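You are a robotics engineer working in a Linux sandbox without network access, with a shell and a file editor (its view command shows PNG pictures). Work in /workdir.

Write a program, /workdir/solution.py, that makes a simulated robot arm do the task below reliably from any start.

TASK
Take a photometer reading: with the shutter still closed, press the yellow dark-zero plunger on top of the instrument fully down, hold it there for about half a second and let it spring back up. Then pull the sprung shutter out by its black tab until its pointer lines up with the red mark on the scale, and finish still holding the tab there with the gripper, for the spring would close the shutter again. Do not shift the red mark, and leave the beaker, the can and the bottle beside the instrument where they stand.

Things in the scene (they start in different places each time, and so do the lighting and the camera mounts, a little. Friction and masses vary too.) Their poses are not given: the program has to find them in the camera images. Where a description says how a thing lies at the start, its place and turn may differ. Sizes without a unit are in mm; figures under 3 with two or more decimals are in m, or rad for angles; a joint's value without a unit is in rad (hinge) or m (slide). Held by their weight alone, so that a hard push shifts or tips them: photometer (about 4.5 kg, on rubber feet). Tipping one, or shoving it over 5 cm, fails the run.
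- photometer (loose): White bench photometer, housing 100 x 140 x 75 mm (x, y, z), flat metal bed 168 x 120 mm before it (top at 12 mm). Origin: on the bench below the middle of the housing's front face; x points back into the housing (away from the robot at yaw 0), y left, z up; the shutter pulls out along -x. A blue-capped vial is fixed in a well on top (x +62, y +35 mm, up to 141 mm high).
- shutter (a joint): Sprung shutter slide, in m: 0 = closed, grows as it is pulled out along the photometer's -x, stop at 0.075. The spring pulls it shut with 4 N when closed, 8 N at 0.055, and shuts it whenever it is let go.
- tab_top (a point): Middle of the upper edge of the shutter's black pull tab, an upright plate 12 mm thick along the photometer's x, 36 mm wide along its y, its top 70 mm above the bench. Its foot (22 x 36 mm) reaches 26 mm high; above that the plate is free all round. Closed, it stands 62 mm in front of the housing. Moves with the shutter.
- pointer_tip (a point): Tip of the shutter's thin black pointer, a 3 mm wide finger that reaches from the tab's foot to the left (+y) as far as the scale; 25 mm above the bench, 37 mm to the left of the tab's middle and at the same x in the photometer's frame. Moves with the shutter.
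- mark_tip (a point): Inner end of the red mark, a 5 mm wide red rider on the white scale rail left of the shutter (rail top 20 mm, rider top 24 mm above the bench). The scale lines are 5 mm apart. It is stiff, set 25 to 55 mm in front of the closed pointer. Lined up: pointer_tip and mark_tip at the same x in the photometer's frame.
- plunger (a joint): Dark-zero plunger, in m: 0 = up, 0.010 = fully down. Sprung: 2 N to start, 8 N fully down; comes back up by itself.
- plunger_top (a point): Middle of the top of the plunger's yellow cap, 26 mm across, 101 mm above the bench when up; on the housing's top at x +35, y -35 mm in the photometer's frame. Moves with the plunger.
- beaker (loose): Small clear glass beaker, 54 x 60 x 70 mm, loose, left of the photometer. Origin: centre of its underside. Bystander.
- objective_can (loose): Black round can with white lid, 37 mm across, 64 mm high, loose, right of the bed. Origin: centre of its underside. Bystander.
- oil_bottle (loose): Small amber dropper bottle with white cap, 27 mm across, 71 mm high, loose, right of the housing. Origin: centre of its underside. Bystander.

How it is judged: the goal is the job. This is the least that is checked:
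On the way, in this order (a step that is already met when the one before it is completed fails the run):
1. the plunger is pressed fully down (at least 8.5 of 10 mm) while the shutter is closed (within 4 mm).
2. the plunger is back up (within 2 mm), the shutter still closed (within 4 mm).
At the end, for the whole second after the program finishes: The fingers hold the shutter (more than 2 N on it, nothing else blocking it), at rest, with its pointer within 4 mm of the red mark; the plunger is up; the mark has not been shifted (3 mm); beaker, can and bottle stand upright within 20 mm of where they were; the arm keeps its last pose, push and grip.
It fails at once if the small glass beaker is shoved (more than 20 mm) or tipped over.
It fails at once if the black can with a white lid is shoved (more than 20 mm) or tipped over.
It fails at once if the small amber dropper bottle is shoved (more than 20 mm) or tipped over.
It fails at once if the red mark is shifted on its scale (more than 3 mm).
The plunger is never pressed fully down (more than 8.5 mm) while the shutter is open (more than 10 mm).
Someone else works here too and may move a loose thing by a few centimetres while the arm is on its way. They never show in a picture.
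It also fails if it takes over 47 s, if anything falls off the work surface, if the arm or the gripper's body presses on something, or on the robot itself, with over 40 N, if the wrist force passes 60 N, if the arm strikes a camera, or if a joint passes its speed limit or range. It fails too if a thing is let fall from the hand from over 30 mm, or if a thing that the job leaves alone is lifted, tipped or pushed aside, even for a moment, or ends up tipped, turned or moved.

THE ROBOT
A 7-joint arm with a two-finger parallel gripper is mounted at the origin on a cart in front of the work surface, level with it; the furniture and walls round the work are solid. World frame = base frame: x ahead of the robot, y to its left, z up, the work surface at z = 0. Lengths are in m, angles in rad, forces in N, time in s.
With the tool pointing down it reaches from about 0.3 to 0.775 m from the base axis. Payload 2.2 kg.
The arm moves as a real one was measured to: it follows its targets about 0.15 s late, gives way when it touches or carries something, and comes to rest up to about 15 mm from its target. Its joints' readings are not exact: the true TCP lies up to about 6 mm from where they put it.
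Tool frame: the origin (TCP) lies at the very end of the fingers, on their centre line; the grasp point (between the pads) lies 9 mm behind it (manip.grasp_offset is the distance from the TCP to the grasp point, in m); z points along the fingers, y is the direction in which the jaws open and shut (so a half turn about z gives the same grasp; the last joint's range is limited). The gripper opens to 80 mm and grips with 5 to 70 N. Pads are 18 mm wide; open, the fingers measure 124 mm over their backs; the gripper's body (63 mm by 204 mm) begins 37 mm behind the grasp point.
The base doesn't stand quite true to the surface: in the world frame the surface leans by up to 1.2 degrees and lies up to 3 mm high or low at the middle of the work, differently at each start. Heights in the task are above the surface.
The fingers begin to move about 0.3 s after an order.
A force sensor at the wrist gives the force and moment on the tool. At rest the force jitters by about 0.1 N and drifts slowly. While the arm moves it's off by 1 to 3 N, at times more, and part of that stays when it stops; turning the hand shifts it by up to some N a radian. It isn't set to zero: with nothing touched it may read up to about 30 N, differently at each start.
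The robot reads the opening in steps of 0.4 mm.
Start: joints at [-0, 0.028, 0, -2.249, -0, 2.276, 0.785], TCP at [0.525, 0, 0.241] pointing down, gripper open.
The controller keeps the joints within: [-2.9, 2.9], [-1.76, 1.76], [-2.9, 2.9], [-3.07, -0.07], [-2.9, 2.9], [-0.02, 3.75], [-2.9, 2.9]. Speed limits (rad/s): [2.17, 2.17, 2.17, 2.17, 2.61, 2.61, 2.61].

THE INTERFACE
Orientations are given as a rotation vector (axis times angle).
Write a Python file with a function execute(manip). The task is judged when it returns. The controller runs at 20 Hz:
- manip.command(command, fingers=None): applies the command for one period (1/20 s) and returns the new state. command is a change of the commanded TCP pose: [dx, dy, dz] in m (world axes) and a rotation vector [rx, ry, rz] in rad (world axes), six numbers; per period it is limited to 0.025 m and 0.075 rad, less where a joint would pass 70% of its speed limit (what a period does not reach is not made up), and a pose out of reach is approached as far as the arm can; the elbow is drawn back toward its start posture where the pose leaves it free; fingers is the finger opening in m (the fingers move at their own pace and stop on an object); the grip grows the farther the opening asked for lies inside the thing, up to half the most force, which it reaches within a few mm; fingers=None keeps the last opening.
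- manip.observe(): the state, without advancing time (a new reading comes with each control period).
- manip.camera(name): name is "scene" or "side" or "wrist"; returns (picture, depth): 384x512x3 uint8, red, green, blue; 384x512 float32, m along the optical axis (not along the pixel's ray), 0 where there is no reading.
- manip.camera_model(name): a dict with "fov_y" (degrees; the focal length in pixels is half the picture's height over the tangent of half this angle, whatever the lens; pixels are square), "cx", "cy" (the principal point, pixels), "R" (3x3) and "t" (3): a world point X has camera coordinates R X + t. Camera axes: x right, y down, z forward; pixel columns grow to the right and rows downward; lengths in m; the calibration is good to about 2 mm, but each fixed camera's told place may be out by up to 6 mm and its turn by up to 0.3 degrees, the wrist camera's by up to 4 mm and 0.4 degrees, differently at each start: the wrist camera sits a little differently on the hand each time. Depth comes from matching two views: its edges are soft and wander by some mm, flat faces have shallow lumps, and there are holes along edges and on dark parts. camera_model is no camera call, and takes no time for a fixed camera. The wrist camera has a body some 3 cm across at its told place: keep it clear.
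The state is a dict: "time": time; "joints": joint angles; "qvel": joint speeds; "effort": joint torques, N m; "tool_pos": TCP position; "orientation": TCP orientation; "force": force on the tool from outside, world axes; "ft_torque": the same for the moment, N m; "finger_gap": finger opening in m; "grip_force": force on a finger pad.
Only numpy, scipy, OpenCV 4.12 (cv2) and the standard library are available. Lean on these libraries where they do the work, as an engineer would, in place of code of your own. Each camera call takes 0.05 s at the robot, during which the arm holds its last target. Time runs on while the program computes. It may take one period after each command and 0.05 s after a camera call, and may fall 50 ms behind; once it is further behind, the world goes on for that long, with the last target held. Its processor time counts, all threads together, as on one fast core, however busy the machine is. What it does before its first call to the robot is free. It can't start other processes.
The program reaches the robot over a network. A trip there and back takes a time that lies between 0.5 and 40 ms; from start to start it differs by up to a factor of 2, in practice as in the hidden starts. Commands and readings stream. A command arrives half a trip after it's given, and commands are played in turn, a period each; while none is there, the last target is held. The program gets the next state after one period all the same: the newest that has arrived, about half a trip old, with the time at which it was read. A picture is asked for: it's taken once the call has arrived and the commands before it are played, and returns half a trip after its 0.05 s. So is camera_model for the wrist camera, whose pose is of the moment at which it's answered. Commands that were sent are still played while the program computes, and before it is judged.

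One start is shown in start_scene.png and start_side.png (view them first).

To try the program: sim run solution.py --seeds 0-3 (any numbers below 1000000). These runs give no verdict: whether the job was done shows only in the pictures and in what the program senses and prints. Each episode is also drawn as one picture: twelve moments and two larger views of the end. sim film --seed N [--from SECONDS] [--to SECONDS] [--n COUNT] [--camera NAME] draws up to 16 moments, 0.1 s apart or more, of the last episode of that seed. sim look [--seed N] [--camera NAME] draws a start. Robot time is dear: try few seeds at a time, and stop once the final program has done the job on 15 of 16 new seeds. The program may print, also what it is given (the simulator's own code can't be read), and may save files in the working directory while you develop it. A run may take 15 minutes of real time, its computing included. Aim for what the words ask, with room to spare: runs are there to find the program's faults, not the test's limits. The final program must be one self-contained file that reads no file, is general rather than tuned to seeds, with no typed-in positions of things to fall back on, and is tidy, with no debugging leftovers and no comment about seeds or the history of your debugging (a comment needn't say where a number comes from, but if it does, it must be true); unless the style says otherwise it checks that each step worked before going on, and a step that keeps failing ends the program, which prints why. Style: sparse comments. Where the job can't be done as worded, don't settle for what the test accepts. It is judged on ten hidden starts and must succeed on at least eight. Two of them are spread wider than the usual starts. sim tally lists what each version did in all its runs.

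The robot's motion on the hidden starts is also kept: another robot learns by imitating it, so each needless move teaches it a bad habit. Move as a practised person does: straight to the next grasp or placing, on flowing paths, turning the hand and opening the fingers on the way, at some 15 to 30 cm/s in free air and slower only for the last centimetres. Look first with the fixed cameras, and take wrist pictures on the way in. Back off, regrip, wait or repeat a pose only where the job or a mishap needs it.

View /workdir/start_scene.png

View /workdir/start_side.png

```bash
cd /workdir; ls -la; sim --help; sim run --help; sim look --help; nproc; python3 -c "import numpy,scipy,cv2;print(numpy.__version__,scipy.__version__,cv2.__version__)"
```

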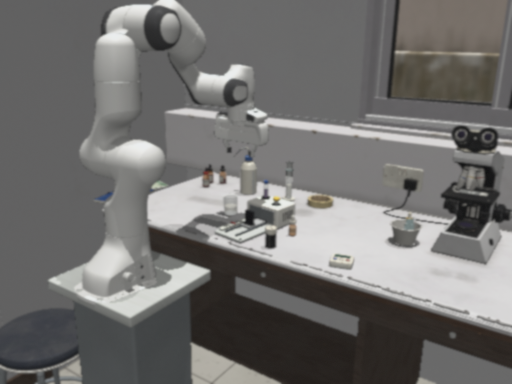

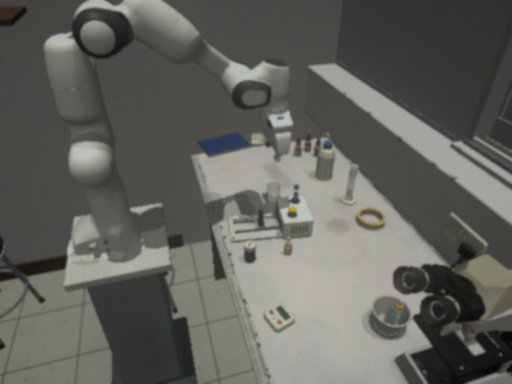

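```text
total 472
drwxr-xr-x  3 agent agent   4096 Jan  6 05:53 .
drwxr-xr-x 23 root  root    4096 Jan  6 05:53 ..
drwxr-xr-x  2 agent agent   4096 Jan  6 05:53 pics
-rw-r--r--  1 agent agent 197552 Jan  1  1970 start_scene.png
-rw-r--r--  1 agent agent 269424 Jan  1  1970 start_side.png
usage: sim [-h] {run,look,film,tally} ...

positional arguments:
  {run,look,film,tally}

options:
  -h, --help            show this help message and exit
usage: sim run [-h] [--seeds SEEDS] [--film] program

positional arguments:
  program

options:
  -h, --help     show this help message and exit
  --seeds SEEDS
  --film
usage: sim look [-h] [--seed SEED] [--camera CAMERA]

options:
  -h, --help       show this help message and exit
  --seed SEED
  --camera CAMERA
4
2.3.5 1.16.1 4.12.0
```

```bash
cd /workdir; sim look --seed 1 --camera wrist; sim look --seed 2; ls pics; sim tally
```

```text
picture: /workdir/pics/look_1.png
picture: /workdir/pics/look_2.png
look_1.png
look_2.png
no runs yet
```

View /workdir/pics/look_1.png

View /workdir/pics/look_2.png

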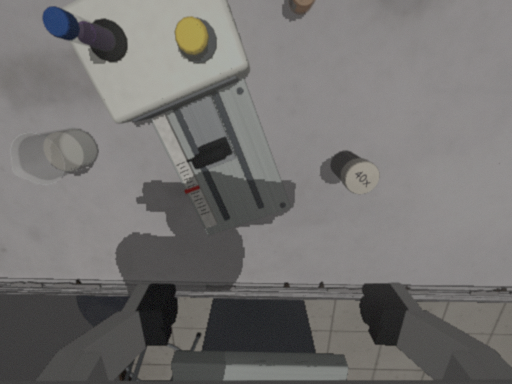

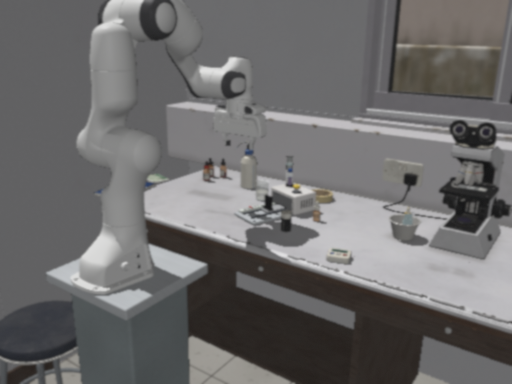

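```bash
cd /workdir; mkdir -p data; cat > grab.py <<'E'
import numpy as np, pickle, time, os
def execute(manip):
    d={'state':manip.observe(),'go':manip.grasp_offset}
    for n in ('scene','side','wrist'):
        d[n]=(manip.camera(n),manip.camera_model(n))
    d['s2']=manip.observe()
    k=len([f for f in os.listdir('data') if f.startswith('g')])
    nm='data/g%d.pkl'%time.time_ns()
    pickle.dump(d,open(nm,'wb'))
    print(nm,d['state'],d['s2']['time'],d['wrist'][1],[a for a in dir(manip) if a[0]!='_'])
E
time sim run grab.py --seeds 0-7; ls data pics
```

```text
seed 0: ran (1.65 s, 0.07 s of it while the program computed)
  peaks (forces smoothed over 0.04 s; joint_speed as a share of its limit): {'wrist_N': 0.06, 'joint_speed': 0.0}
  printed:
    data/g1799214913862128020.pkl {'time': 0.0, 'joints': array([-1.20651568e-04,  2.94656268e-02,  1.39894539e-04, -2.24883993e+00,
           -1.86461585e-06,  2.27623826e+00,  7.85439085e-01]), 'qvel': array([-1.44717690e-03, -4.70362608e-04, -1.29647787e-03,  5.46834061e-05,
            7.79468653e-04,  2.37369305e-03,  4.93815631e-05]), 'effort': array([-3.85466707e-01, -2.95079836e+01, -2.67474742e-01,  2.12556531e+01,
            4.73802673e-01,  2.38161547e+00, -1.05417206e-02]), 'tool_pos': array([5.24774432e-01, 1.02441606e-05, 2.40171368e-01]), 'orientation': array([-3.14158834e+00,  3.40575078e-05,  3.24729702e-03]), 'force': array([  5.78625817,  11.16309214, -18.7008518 ]), 'ft_torque': array([ 0.19125994, -0.15631314, -0.03711683]), 'grip_force': 0.0, 'finger_gap': 0.080316} 0.3333 {'fov_y': 71.88768725110705, 'cx': 252.45998675815318, 'cy': 196.59084903266006, 'R': array([[ 1.39652608e-03, -9.99998986e-01,  2.77005341e-04],
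           [-9.29403822e-01, -1.19570561e-03,  3.69062468e-01],
           [-3.69061763e-01, -7.72855183e-04, -9.29404550e-01]]), 't': array([0.0084845 , 0.43975329, 0.53207343])} ['Unreachable', 'camera', 'camera_model', 'command', 'grasp_offset', 'observe']
seed 1: ran (1.72 s, 0.12 s of it while the program computed)
  peaks (forces smoothed over 0.04 s; joint_speed as a share of its limit): {'wrist_N': 0.04, 'joint_speed': 0.0}
  printed:
    data/g1799214913376314429.pkl {'time': 0.0, 'joints': array([-9.54822288e-05,  2.95124926e-02,  1.04538232e-04, -2.24885362e+00,
            3.73011583e-06,  2.27630935e+00,  7.85389474e-01]), 'qvel': array([-1.23015224e-03, -6.81696488e-05,  1.85703263e-03,  7.84924950e-04,
            8.73682462e-04,  4.08902812e-04,  8.97843934e-04]), 'effort': array([-3.77931866e-02, -2.90853087e+01,  9.51092465e-02,  2.14998416e+01,
            5.33457430e-01,  2.43384488e+00, -1.22200798e-02]), 'tool_pos': array([5.24780113e-01, 5.42455569e-06, 2.40147068e-01]), 'orientation': array([-3.14158507e+00, -2.21872588e-05,  3.23075392e-03]), 'force': array([  1.67394627, -10.61222456,  -4.82146143]), 'ft_torque': array([-0.02921252,  0.05562809, -0.15838441]), 'grip_force': 0.0, 'finger_gap': 0.080316} 0.4083 {'fov_y': 71.88768725110705, 'cx': 252.45998675815318, 'cy': 196.59084903266006, 'R': array([[ 1.39696519e-03, -9.99998986e-01,  2.78022080e-04],
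           [-9.29400780e-01, -1.19573211e-03,  3.69070129e-01],
           [-3.69069423e-01, -7.73972062e-04, -9.29401508e-01]]), 't': array([0.008484  , 0.43975576, 0.53207095])} ['Unreachable', 'camera', 'camera_model', 'command', 'grasp_offset', 'observe']
seed 2: ran (1.74 s, 0.13 s of it while the program computed)
  peaks (forces smoothed over 0.04 s; joint_speed as a share of its limit): {'wrist_N': 0.06, 'joint_speed': 0.0}
  printed:
    data/g1799214909582419041.pkl {'time': 0.0, 'joints': array([-6.16861069e-05,  2.94841610e-02,  1.21091077e-04, -2.24884517e+00,
           -2.19937211e-05,  2.27632499e+00,  7.85406530e-01]), 'qvel': array([ 0.00089264,  0.00060002,  0.00088362, -0.0013898 ,  0.00055525,
            0.00071997,  0.00018086]), 'effort': array([ -0.46251086, -29.58689332,  -0.40632267,  21.21355459,
             0.49045041,   2.37912707,  -0.07923271]), 'tool_pos': array([5.24789606e-01, 2.90638019e-05, 2.40166963e-01]), 'orientation': array([ 3.14157785e+00,  1.00704860e-04, -3.14840606e-03]), 'force': array([ -0.43224893,  -4.06848221, -16.04061451]), 'ft_torque': array([ 0.28021068, -0.01696654, -0.00530665]), 'grip_force': 0.0, 'finger_gap': 0.080316} 0.425 {'fov_y': 71.88768725110705, 'cx': 252.45998675815318, 'cy': 196.59084903266006, 'R': array([[ 1.39638332e-03, -9.99998987e-01,  2.76677212e-04],
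           [-9.29404705e-01, -1.19569588e-03,  3.69060247e-01],
           [-3.69059542e-01, -7.72494673e-04, -9.29405432e-01]]), 't': array([0.00848289, 0.43975296, 0.53207418])} ['Unreachable', 'camera', 'camera_model', 'command', 'grasp_offset', 'observe']
seed 3: ran (1.6 s)
  peaks (forces smoothed over 0.04 s; joint_speed as a share of its limit): {'wrist_N': 0.06, 'joint_speed': 0.0}
  printed:
    data/g1799214913789541900.pkl {'time': 0.0, 'joints': array([-8.60247146e-05,  2.94585300e-02,  9.56214930e-05, -2.24885957e+00,
            3.95038320e-05,  2.27629129e+00,  7.85414046e-01]), 'qvel': array([ 1.54640545e-04,  6.85407921e-04, -5.09879384e-05, -1.09914555e-03,
           -2.00501679e-04, -7.12626271e-04,  1.89121475e-04]), 'effort': array([-1.41927276e-01, -2.99167897e+01, -1.25226085e-01,  2.09826959e+01,
            4.79563063e-01,  2.38641466e+00,  2.30115362e-03]), 'tool_pos': array([5.24778744e-01, 9.61396685e-06, 2.40171230e-01]), 'orientation': array([-3.14155820e+00,  5.20338756e-05,  3.18367611e-03]), 'force': array([ 5.25995803, -0.03046898,  0.47301113]), 'ft_torque': array([-0.00472151, -0.07655557, -0.00043533]), 'grip_force': 0.0, 'finger_gap': 0.080316} 0.2833 {'fov_y': 71.88768725110705, 'cx': 252.45998675815318, 'cy': 196.59084903266006, 'R': array([[ 1.39585235e-03, -9.99998988e-01,  2.76571875e-04],
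           [-9.29408109e-01, -1.19524839e-03,  3.69051673e-01],
           [-3.69050969e-01, -7.72189788e-04, -9.29408837e-01]]), 't': array([0.00848434, 0.4397522 , 0.53207423])} ['Unreachable', 'camera', 'camera_model', 'command', 'grasp_offset', 'observe']
seed 4: ran (1.72 s, 0.12 s of it while the program computed)
  peaks (forces smoothed over 0.04 s; joint_speed as a share of its limit): {'wrist_N': 0.03, 'joint_speed': 0.0}
  printed:
    data/g1799214923851624418.pkl {'time': 0.0, 'joints': array([-8.95546299e-05,  2.95075895e-02,  1.14000982e-04, -2.24881615e+00,
            8.89482392e-06,  2.27629225e+00,  7.85359790e-01]), 'qvel': array([-0.00043555, -0.00079504, -0.00089122,  0.00057822,  0.00079665,
           -0.00057251, -0.00031232]), 'effort': array([  0.05181126, -29.30342485,   0.0839978 ,  21.38595441,
             0.46090709,   2.4890036 ,  -0.09535918]), 'tool_pos': array([5.24792041e-01, 1.40922324e-05, 2.40164369e-01]), 'orientation': array([-3.14158089e+00, -8.77162690e-05,  3.19104431e-03]), 'force': array([-13.08028211,  -1.08553081,  -3.96146196]), 'ft_torque': array([ 0.00647398,  0.3502587 , -0.05714366]), 'grip_force': 0.0, 'finger_gap': 0.080316} 0.4083 {'fov_y': 71.88768725110705, 'cx': 252.45998675815318, 'cy': 196.59084903266006, 'R': array([[ 1.39728028e-03, -9.99998985e-01,  2.77987752e-04],
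           [-9.29401428e-01, -1.19603898e-03,  3.69068497e-01],
           [-3.69067790e-01, -7.74054345e-04, -9.29402156e-01]]), 't': array([0.00848483, 0.43975498, 0.53207163])} ['Unreachable', 'camera', 'camera_model', 'command', 'grasp_offset', 'observe']
seed 5: ran (1.57 s)
  peaks (forces smoothed over 0.04 s; joint_speed as a share of its limit): {'wrist_N': 0.07, 'joint_speed': 0.0}
  printed:
    data/g1799214929485996310.pkl {'time': 0.0, 'joints': array([-8.40822120e-05,  2.94631800e-02,  1.07255633e-04, -2.24888351e+00,
            1.53990229e-05,  2.27625823e+00,  7.85352038e-01]), 'qvel': array([-0.00068109, -0.00121481,  0.00073541,  0.00031697,  0.00072174,
           -0.00196578, -0.00066461]), 'effort': array([-5.14366239e-01, -2.95667595e+01, -4.36293296e-01,  2.11657239e+01,
            4.50943171e-01,  2.37028948e+00,  1.55014033e-02]), 'tool_pos': array([5.24761336e-01, 1.41205892e-05, 2.40155531e-01]), 'orientation': array([-3.14157604e+00, -9.12657795e-05,  3.28052049e-03]), 'force': array([  2.57191125, -13.13637062,  -2.56225982]), 'ft_torque': array([-0.88539274, -0.21476153,  0.23548344]), 'grip_force': 0.0, 'finger_gap': 0.080316} 0.2583 {'fov_y': 71.88768725110705, 'cx': 252.45998675815318, 'cy': 196.59084903266006, 'R': array([[ 1.39615399e-03, -9.99998987e-01,  2.76724876e-04],
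           [-9.29403762e-01, -1.19546317e-03,  3.69062622e-01],
           [-3.69061917e-01, -7.72457391e-04, -9.29404489e-01]]), 't': array([0.00848261, 0.43975314, 0.532074  ])} ['Unreachable', 'camera', 'camera_model', 'command', 'grasp_offset', 'observe']
seed 6: ran (1.61 s)
  peaks (forces smoothed over 0.04 s; joint_speed as a share of its limit): {'wrist_N': 0.04, 'joint_speed': 0.0}
  printed:
    data/g1799214934737459337.pkl {'time': 0.0, 'joints': array([-1.22937296e-04,  2.94798934e-02,  1.06397634e-04, -2.24884568e+00,
           -3.16913725e-05,  2.27632423e+00,  7.85395568e-01]), 'qvel': array([ 0.00011741, -0.00081728, -0.00026323,  0.00053672,  0.00055503,
           -0.00057906,  0.00017447]), 'effort': array([ -0.10178348, -29.14073974,  -0.06073784,  21.41168024,
             0.42441921,   2.44258358,  -0.05651605]), 'tool_pos': array([ 5.24789632e-01, -1.18929358e-05,  2.40168918e-01]), 'orientation': array([ 3.14157013e+00,  8.52884336e-06, -3.14367567e-03]), 'force': array([-5.84442022, 14.84198765,  1.65564736]), 'ft_torque': array([ 0.40219954,  0.21276105, -0.48628463]), 'grip_force': 0.0, 'finger_gap': 0.080316} 0.2917 {'fov_y': 71.88768725110705, 'cx': 252.45998675815318, 'cy': 196.59084903266006, 'R': array([[ 1.39721086e-03, -9.99998985e-01,  2.77615828e-04],
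           [-9.29401180e-01, -1.19611121e-03,  3.69069122e-01],
           [-3.69068415e-01, -7.73683864e-04, -9.29401908e-01]]), 't': array([0.00848407, 0.43975557, 0.53207115])} ['Unreachable', 'camera', 'camera_model', 'command', 'grasp_offset', 'observe']
seed 7: ran (1.6 s)
  peaks (forces smoothed over 0.04 s; joint_speed as a share of its limit): {'wrist_N': 0.07, 'joint_speed': 0.0}
  printed:
    data/g1799214934029243042.pkl {'time': 0.0, 'joints': array([-1.13791584e-04,  2.94778877e-02,  1.00995696e-04, -2.24890001e+00,
            1.12731743e-05,  2.27626636e+00,  7.85394259e-01]), 'qvel': array([ 0.00011443,  0.00023283,  0.00122296, -0.0012593 ,  0.00044934,
            0.00069922, -0.00081529]), 'effort': array([-3.92871343e-01, -2.97576213e+01, -5.05989611e-01,  2.12219957e+01,
            4.53440198e-01,  2.29601873e+00, -5.49644085e-03]), 'tool_pos': array([ 5.24755048e-01, -5.22329849e-06,  2.40141378e-01]), 'orientation': array([-3.14157933e+00,  2.73432773e-05,  3.31678530e-03]), 'force': array([  3.11663692, -10.42624056,   1.15949669]), 'ft_torque': array([-0.23580987, -0.07757702, -0.11709235]), 'grip_force': 0.0, 'finger_gap': 0.080316} 0.2833 {'fov_y': 71.88768725110705, 'cx': 252.45998675815318, 'cy': 196.59084903266006, 'R': array([[ 1.39571705e-03, -9.99998988e-01,  2.76431617e-04],
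           [-9.29405944e-01, -1.19516987e-03,  3.69057126e-01],
           [-3.69056422e-01, -7.72016511e-04, -9.29406672e-01]]), 't': array([0.00848658, 0.4397533 , 0.53207252])} ['Unreachable', 'camera', 'camera_model', 'command', 'grasp_offset', 'observe']
8 run
data:
g1799214909582419041.pkl
g1799214913376314429.pkl
g1799214913789541900.pkl
g1799214913862128020.pkl
g1799214923851624418.pkl
g1799214929485996310.pkl
g1799214934029243042.pkl
g1799214934737459337.pkl

pics:
look_1.png
look_2.png

real	0m56.410s
user	0m0.047s
sys	0m0.012s
```

```bash
cd /workdir/data; mv g1799214913862128020.pkl s0.pkl; mv g1799214913376314429.pkl s1.pkl; mv g1799214909582419041.pkl s2.pkl; mv g1799214913789541900.pkl s3.pkl; mv g1799214923851624418.pkl s4.pkl; mv g1799214929485996310.pkl s5.pkl; mv g1799214934737459337.pkl s6.pkl; mv g1799214934029243042.pkl s7.pkl; cd ..
cat > v.py <<'E'
import pickle,numpy as np,cv2
D=[pickle.load(open(f'data/s{i}.pkl','rb')) for i in range(8)]
im=[d['wrist'][0][0] for d in D]
cv2.imwrite('pics/a.png',np.vstack([np.hstack(im[:3]),np.hstack(im[3:6]),np.hstack(im[6:]+[im[0]*0])])[...,::-1])
def cloud(d,n):
    (p,z),m=d[n]; f=192/np.tan(np.radians(m['fov_y'])/2)
    v,u=np.mgrid[:384,:512]
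    X=np.dstack([(u-m['cx'])/f*z,(v-m['cy'])/f*z,z])
    return (X-m['t'])@m['R'],z>0
o=[]
for d in D[:4]:
    X,ok=cloud(d,'wrist')
    c=cv2.applyColorMap(np.clip((X[...,2]+.01)/.12*255,0,255).astype('u1'),cv2.COLORMAP_TURBO);c[~ok]=0;o.append(c)
cv2.imwrite('pics/b.png',np.vstack([np.hstack(o[:2]),np.hstack(o[2:])]))
for n in ('scene','side','wrist'):
    m=D[0][n][1];print(n,m['fov_y'],m['cx'],m['cy'],-m['R'].T@m['t'])
print(D[0]['go'])
E
python3 v.py
```

View /workdir/pics/a.png

View /workdir/pics/b.png

```text
scene 42.076631585062756 242.22090315968512 191.45668818701256 [-0.81659712 -0.98207334  0.61104158]
side 54.337037357325954 267.23060881412476 190.27151301799734 [ 0.15546915 -1.02464451  0.81758894]
wrist 71.88768725110705 252.45998675815318 196.59084903266006 [0.6050645  0.00942152 0.33221268]
0.0088
```

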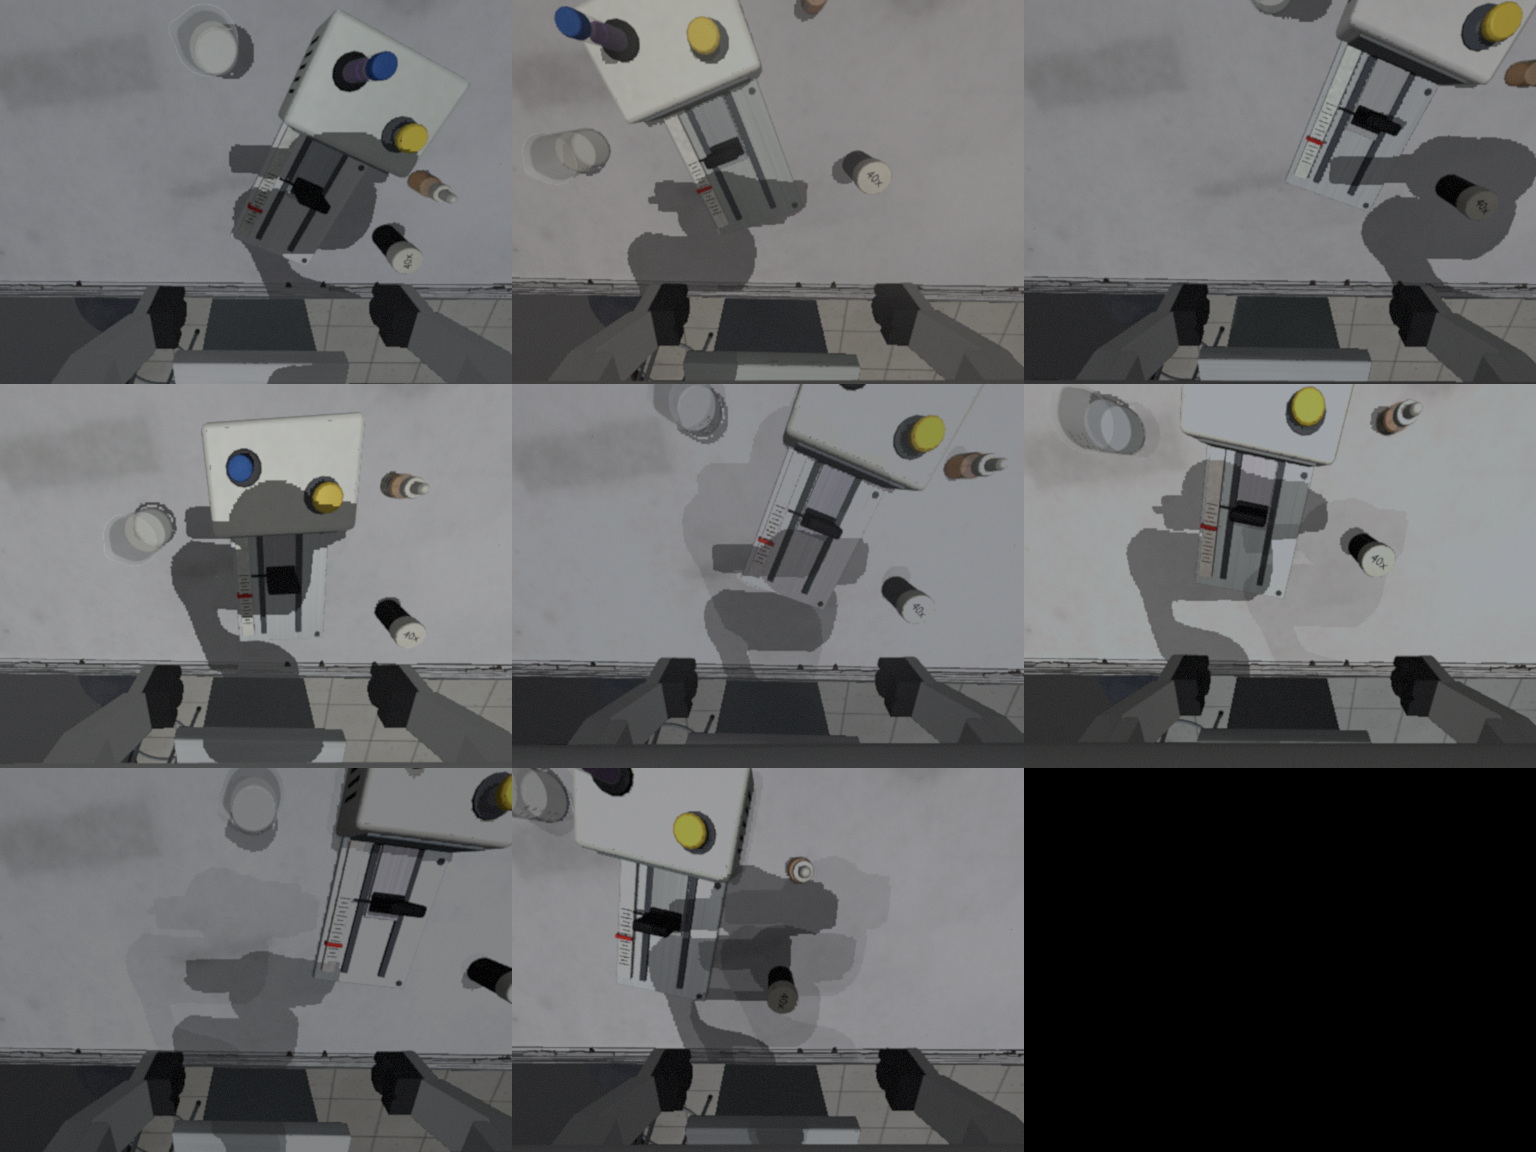

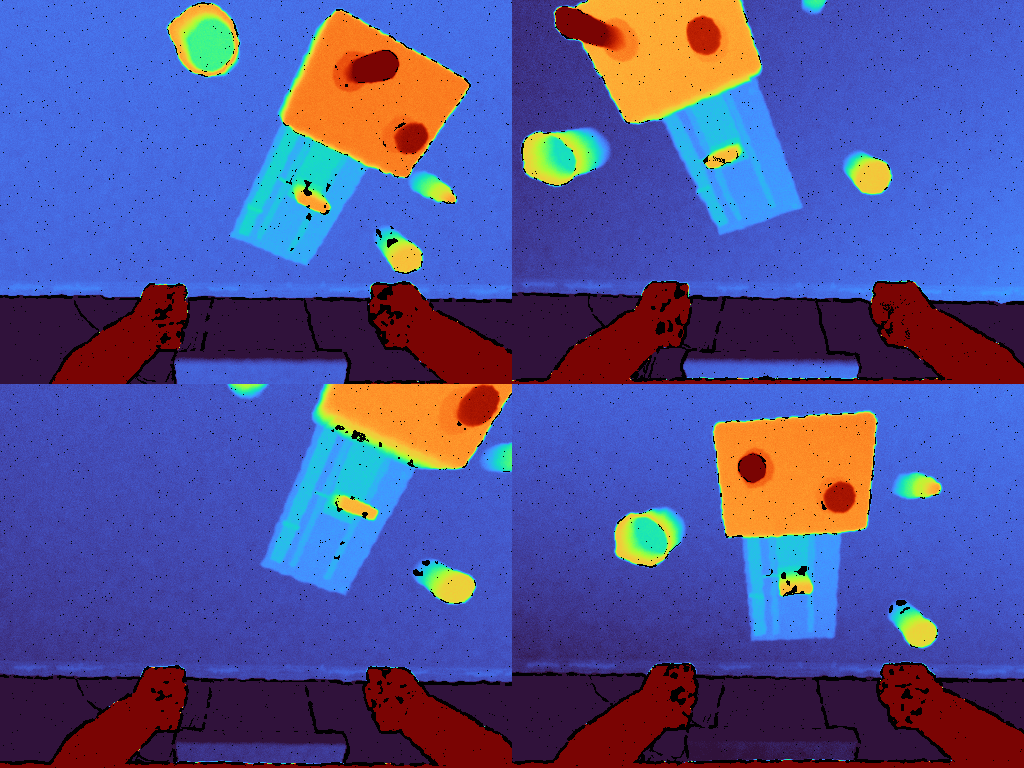

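```bash
cd /workdir; cat > v2.py <<'E'
import pickle,numpy as np,cv2
D=[pickle.load(open(f'data/s{i}.pkl','rb')) for i in range(8)]
def cloud(d,n):
    (p,z),m=d[n]; f=192/np.tan(np.radians(m['fov_y'])/2)
    v,u=np.mgrid[:384,:512]
    X=np.dstack([(u-m['cx'])/f*z,(v-m['cy'])/f*z,z])
    return (X-m['t'])@m['R'],z>0,p
rows=[]
for d in D[:3]:
    o=[]
    for n in ('scene','side','wrist'):
        X,ok,p=cloud(d,n); P=X[ok];C=p[ok]; k=(P[:,2]<.16)&(P[:,2]>-.03);P=P[k];C=C[k];i=np.argsort(P[:,2]);P=P[i];C=C[i]
        im=np.zeros((500,500,3),'u1')
        col=cv2.applyColorMap(np.clip((P[:,2]+.01)/.12*255,0,255).astype('u1')[:,None],cv2.COLORMAP_TURBO)[:,0]
        for q,c in zip(P,col):
            u,v=int((.25-q[1])*1000),int((.85-q[0])*1000)
            if 0<=u<500 and 0<=v<500: cv2.circle(im,(u,v),1,c.tolist(),-1)
        o.append(im)
    rows.append(np.hstack(o))
cv2.imwrite('pics/a.png',np.vstack(rows))
o=[]
for d in D[:4]:
  o.append(np.hstack([cv2.resize(d['scene'][0][0][150:270,190:350],None,fx=4,fy=4,interpolation=cv2.INTER_CUBIC),cv2.resize(d['side'][0][0][160:280,200:360],None,fx=4,fy=4,interpolation=cv2.INTER_CUBIC)]))
cv2.imwrite('pics/b.png',np.vstack(o[:3])[...,::-1])
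E
python3 v2.py
```

View /workdir/pics/a.png

View /workdir/pics/b.png

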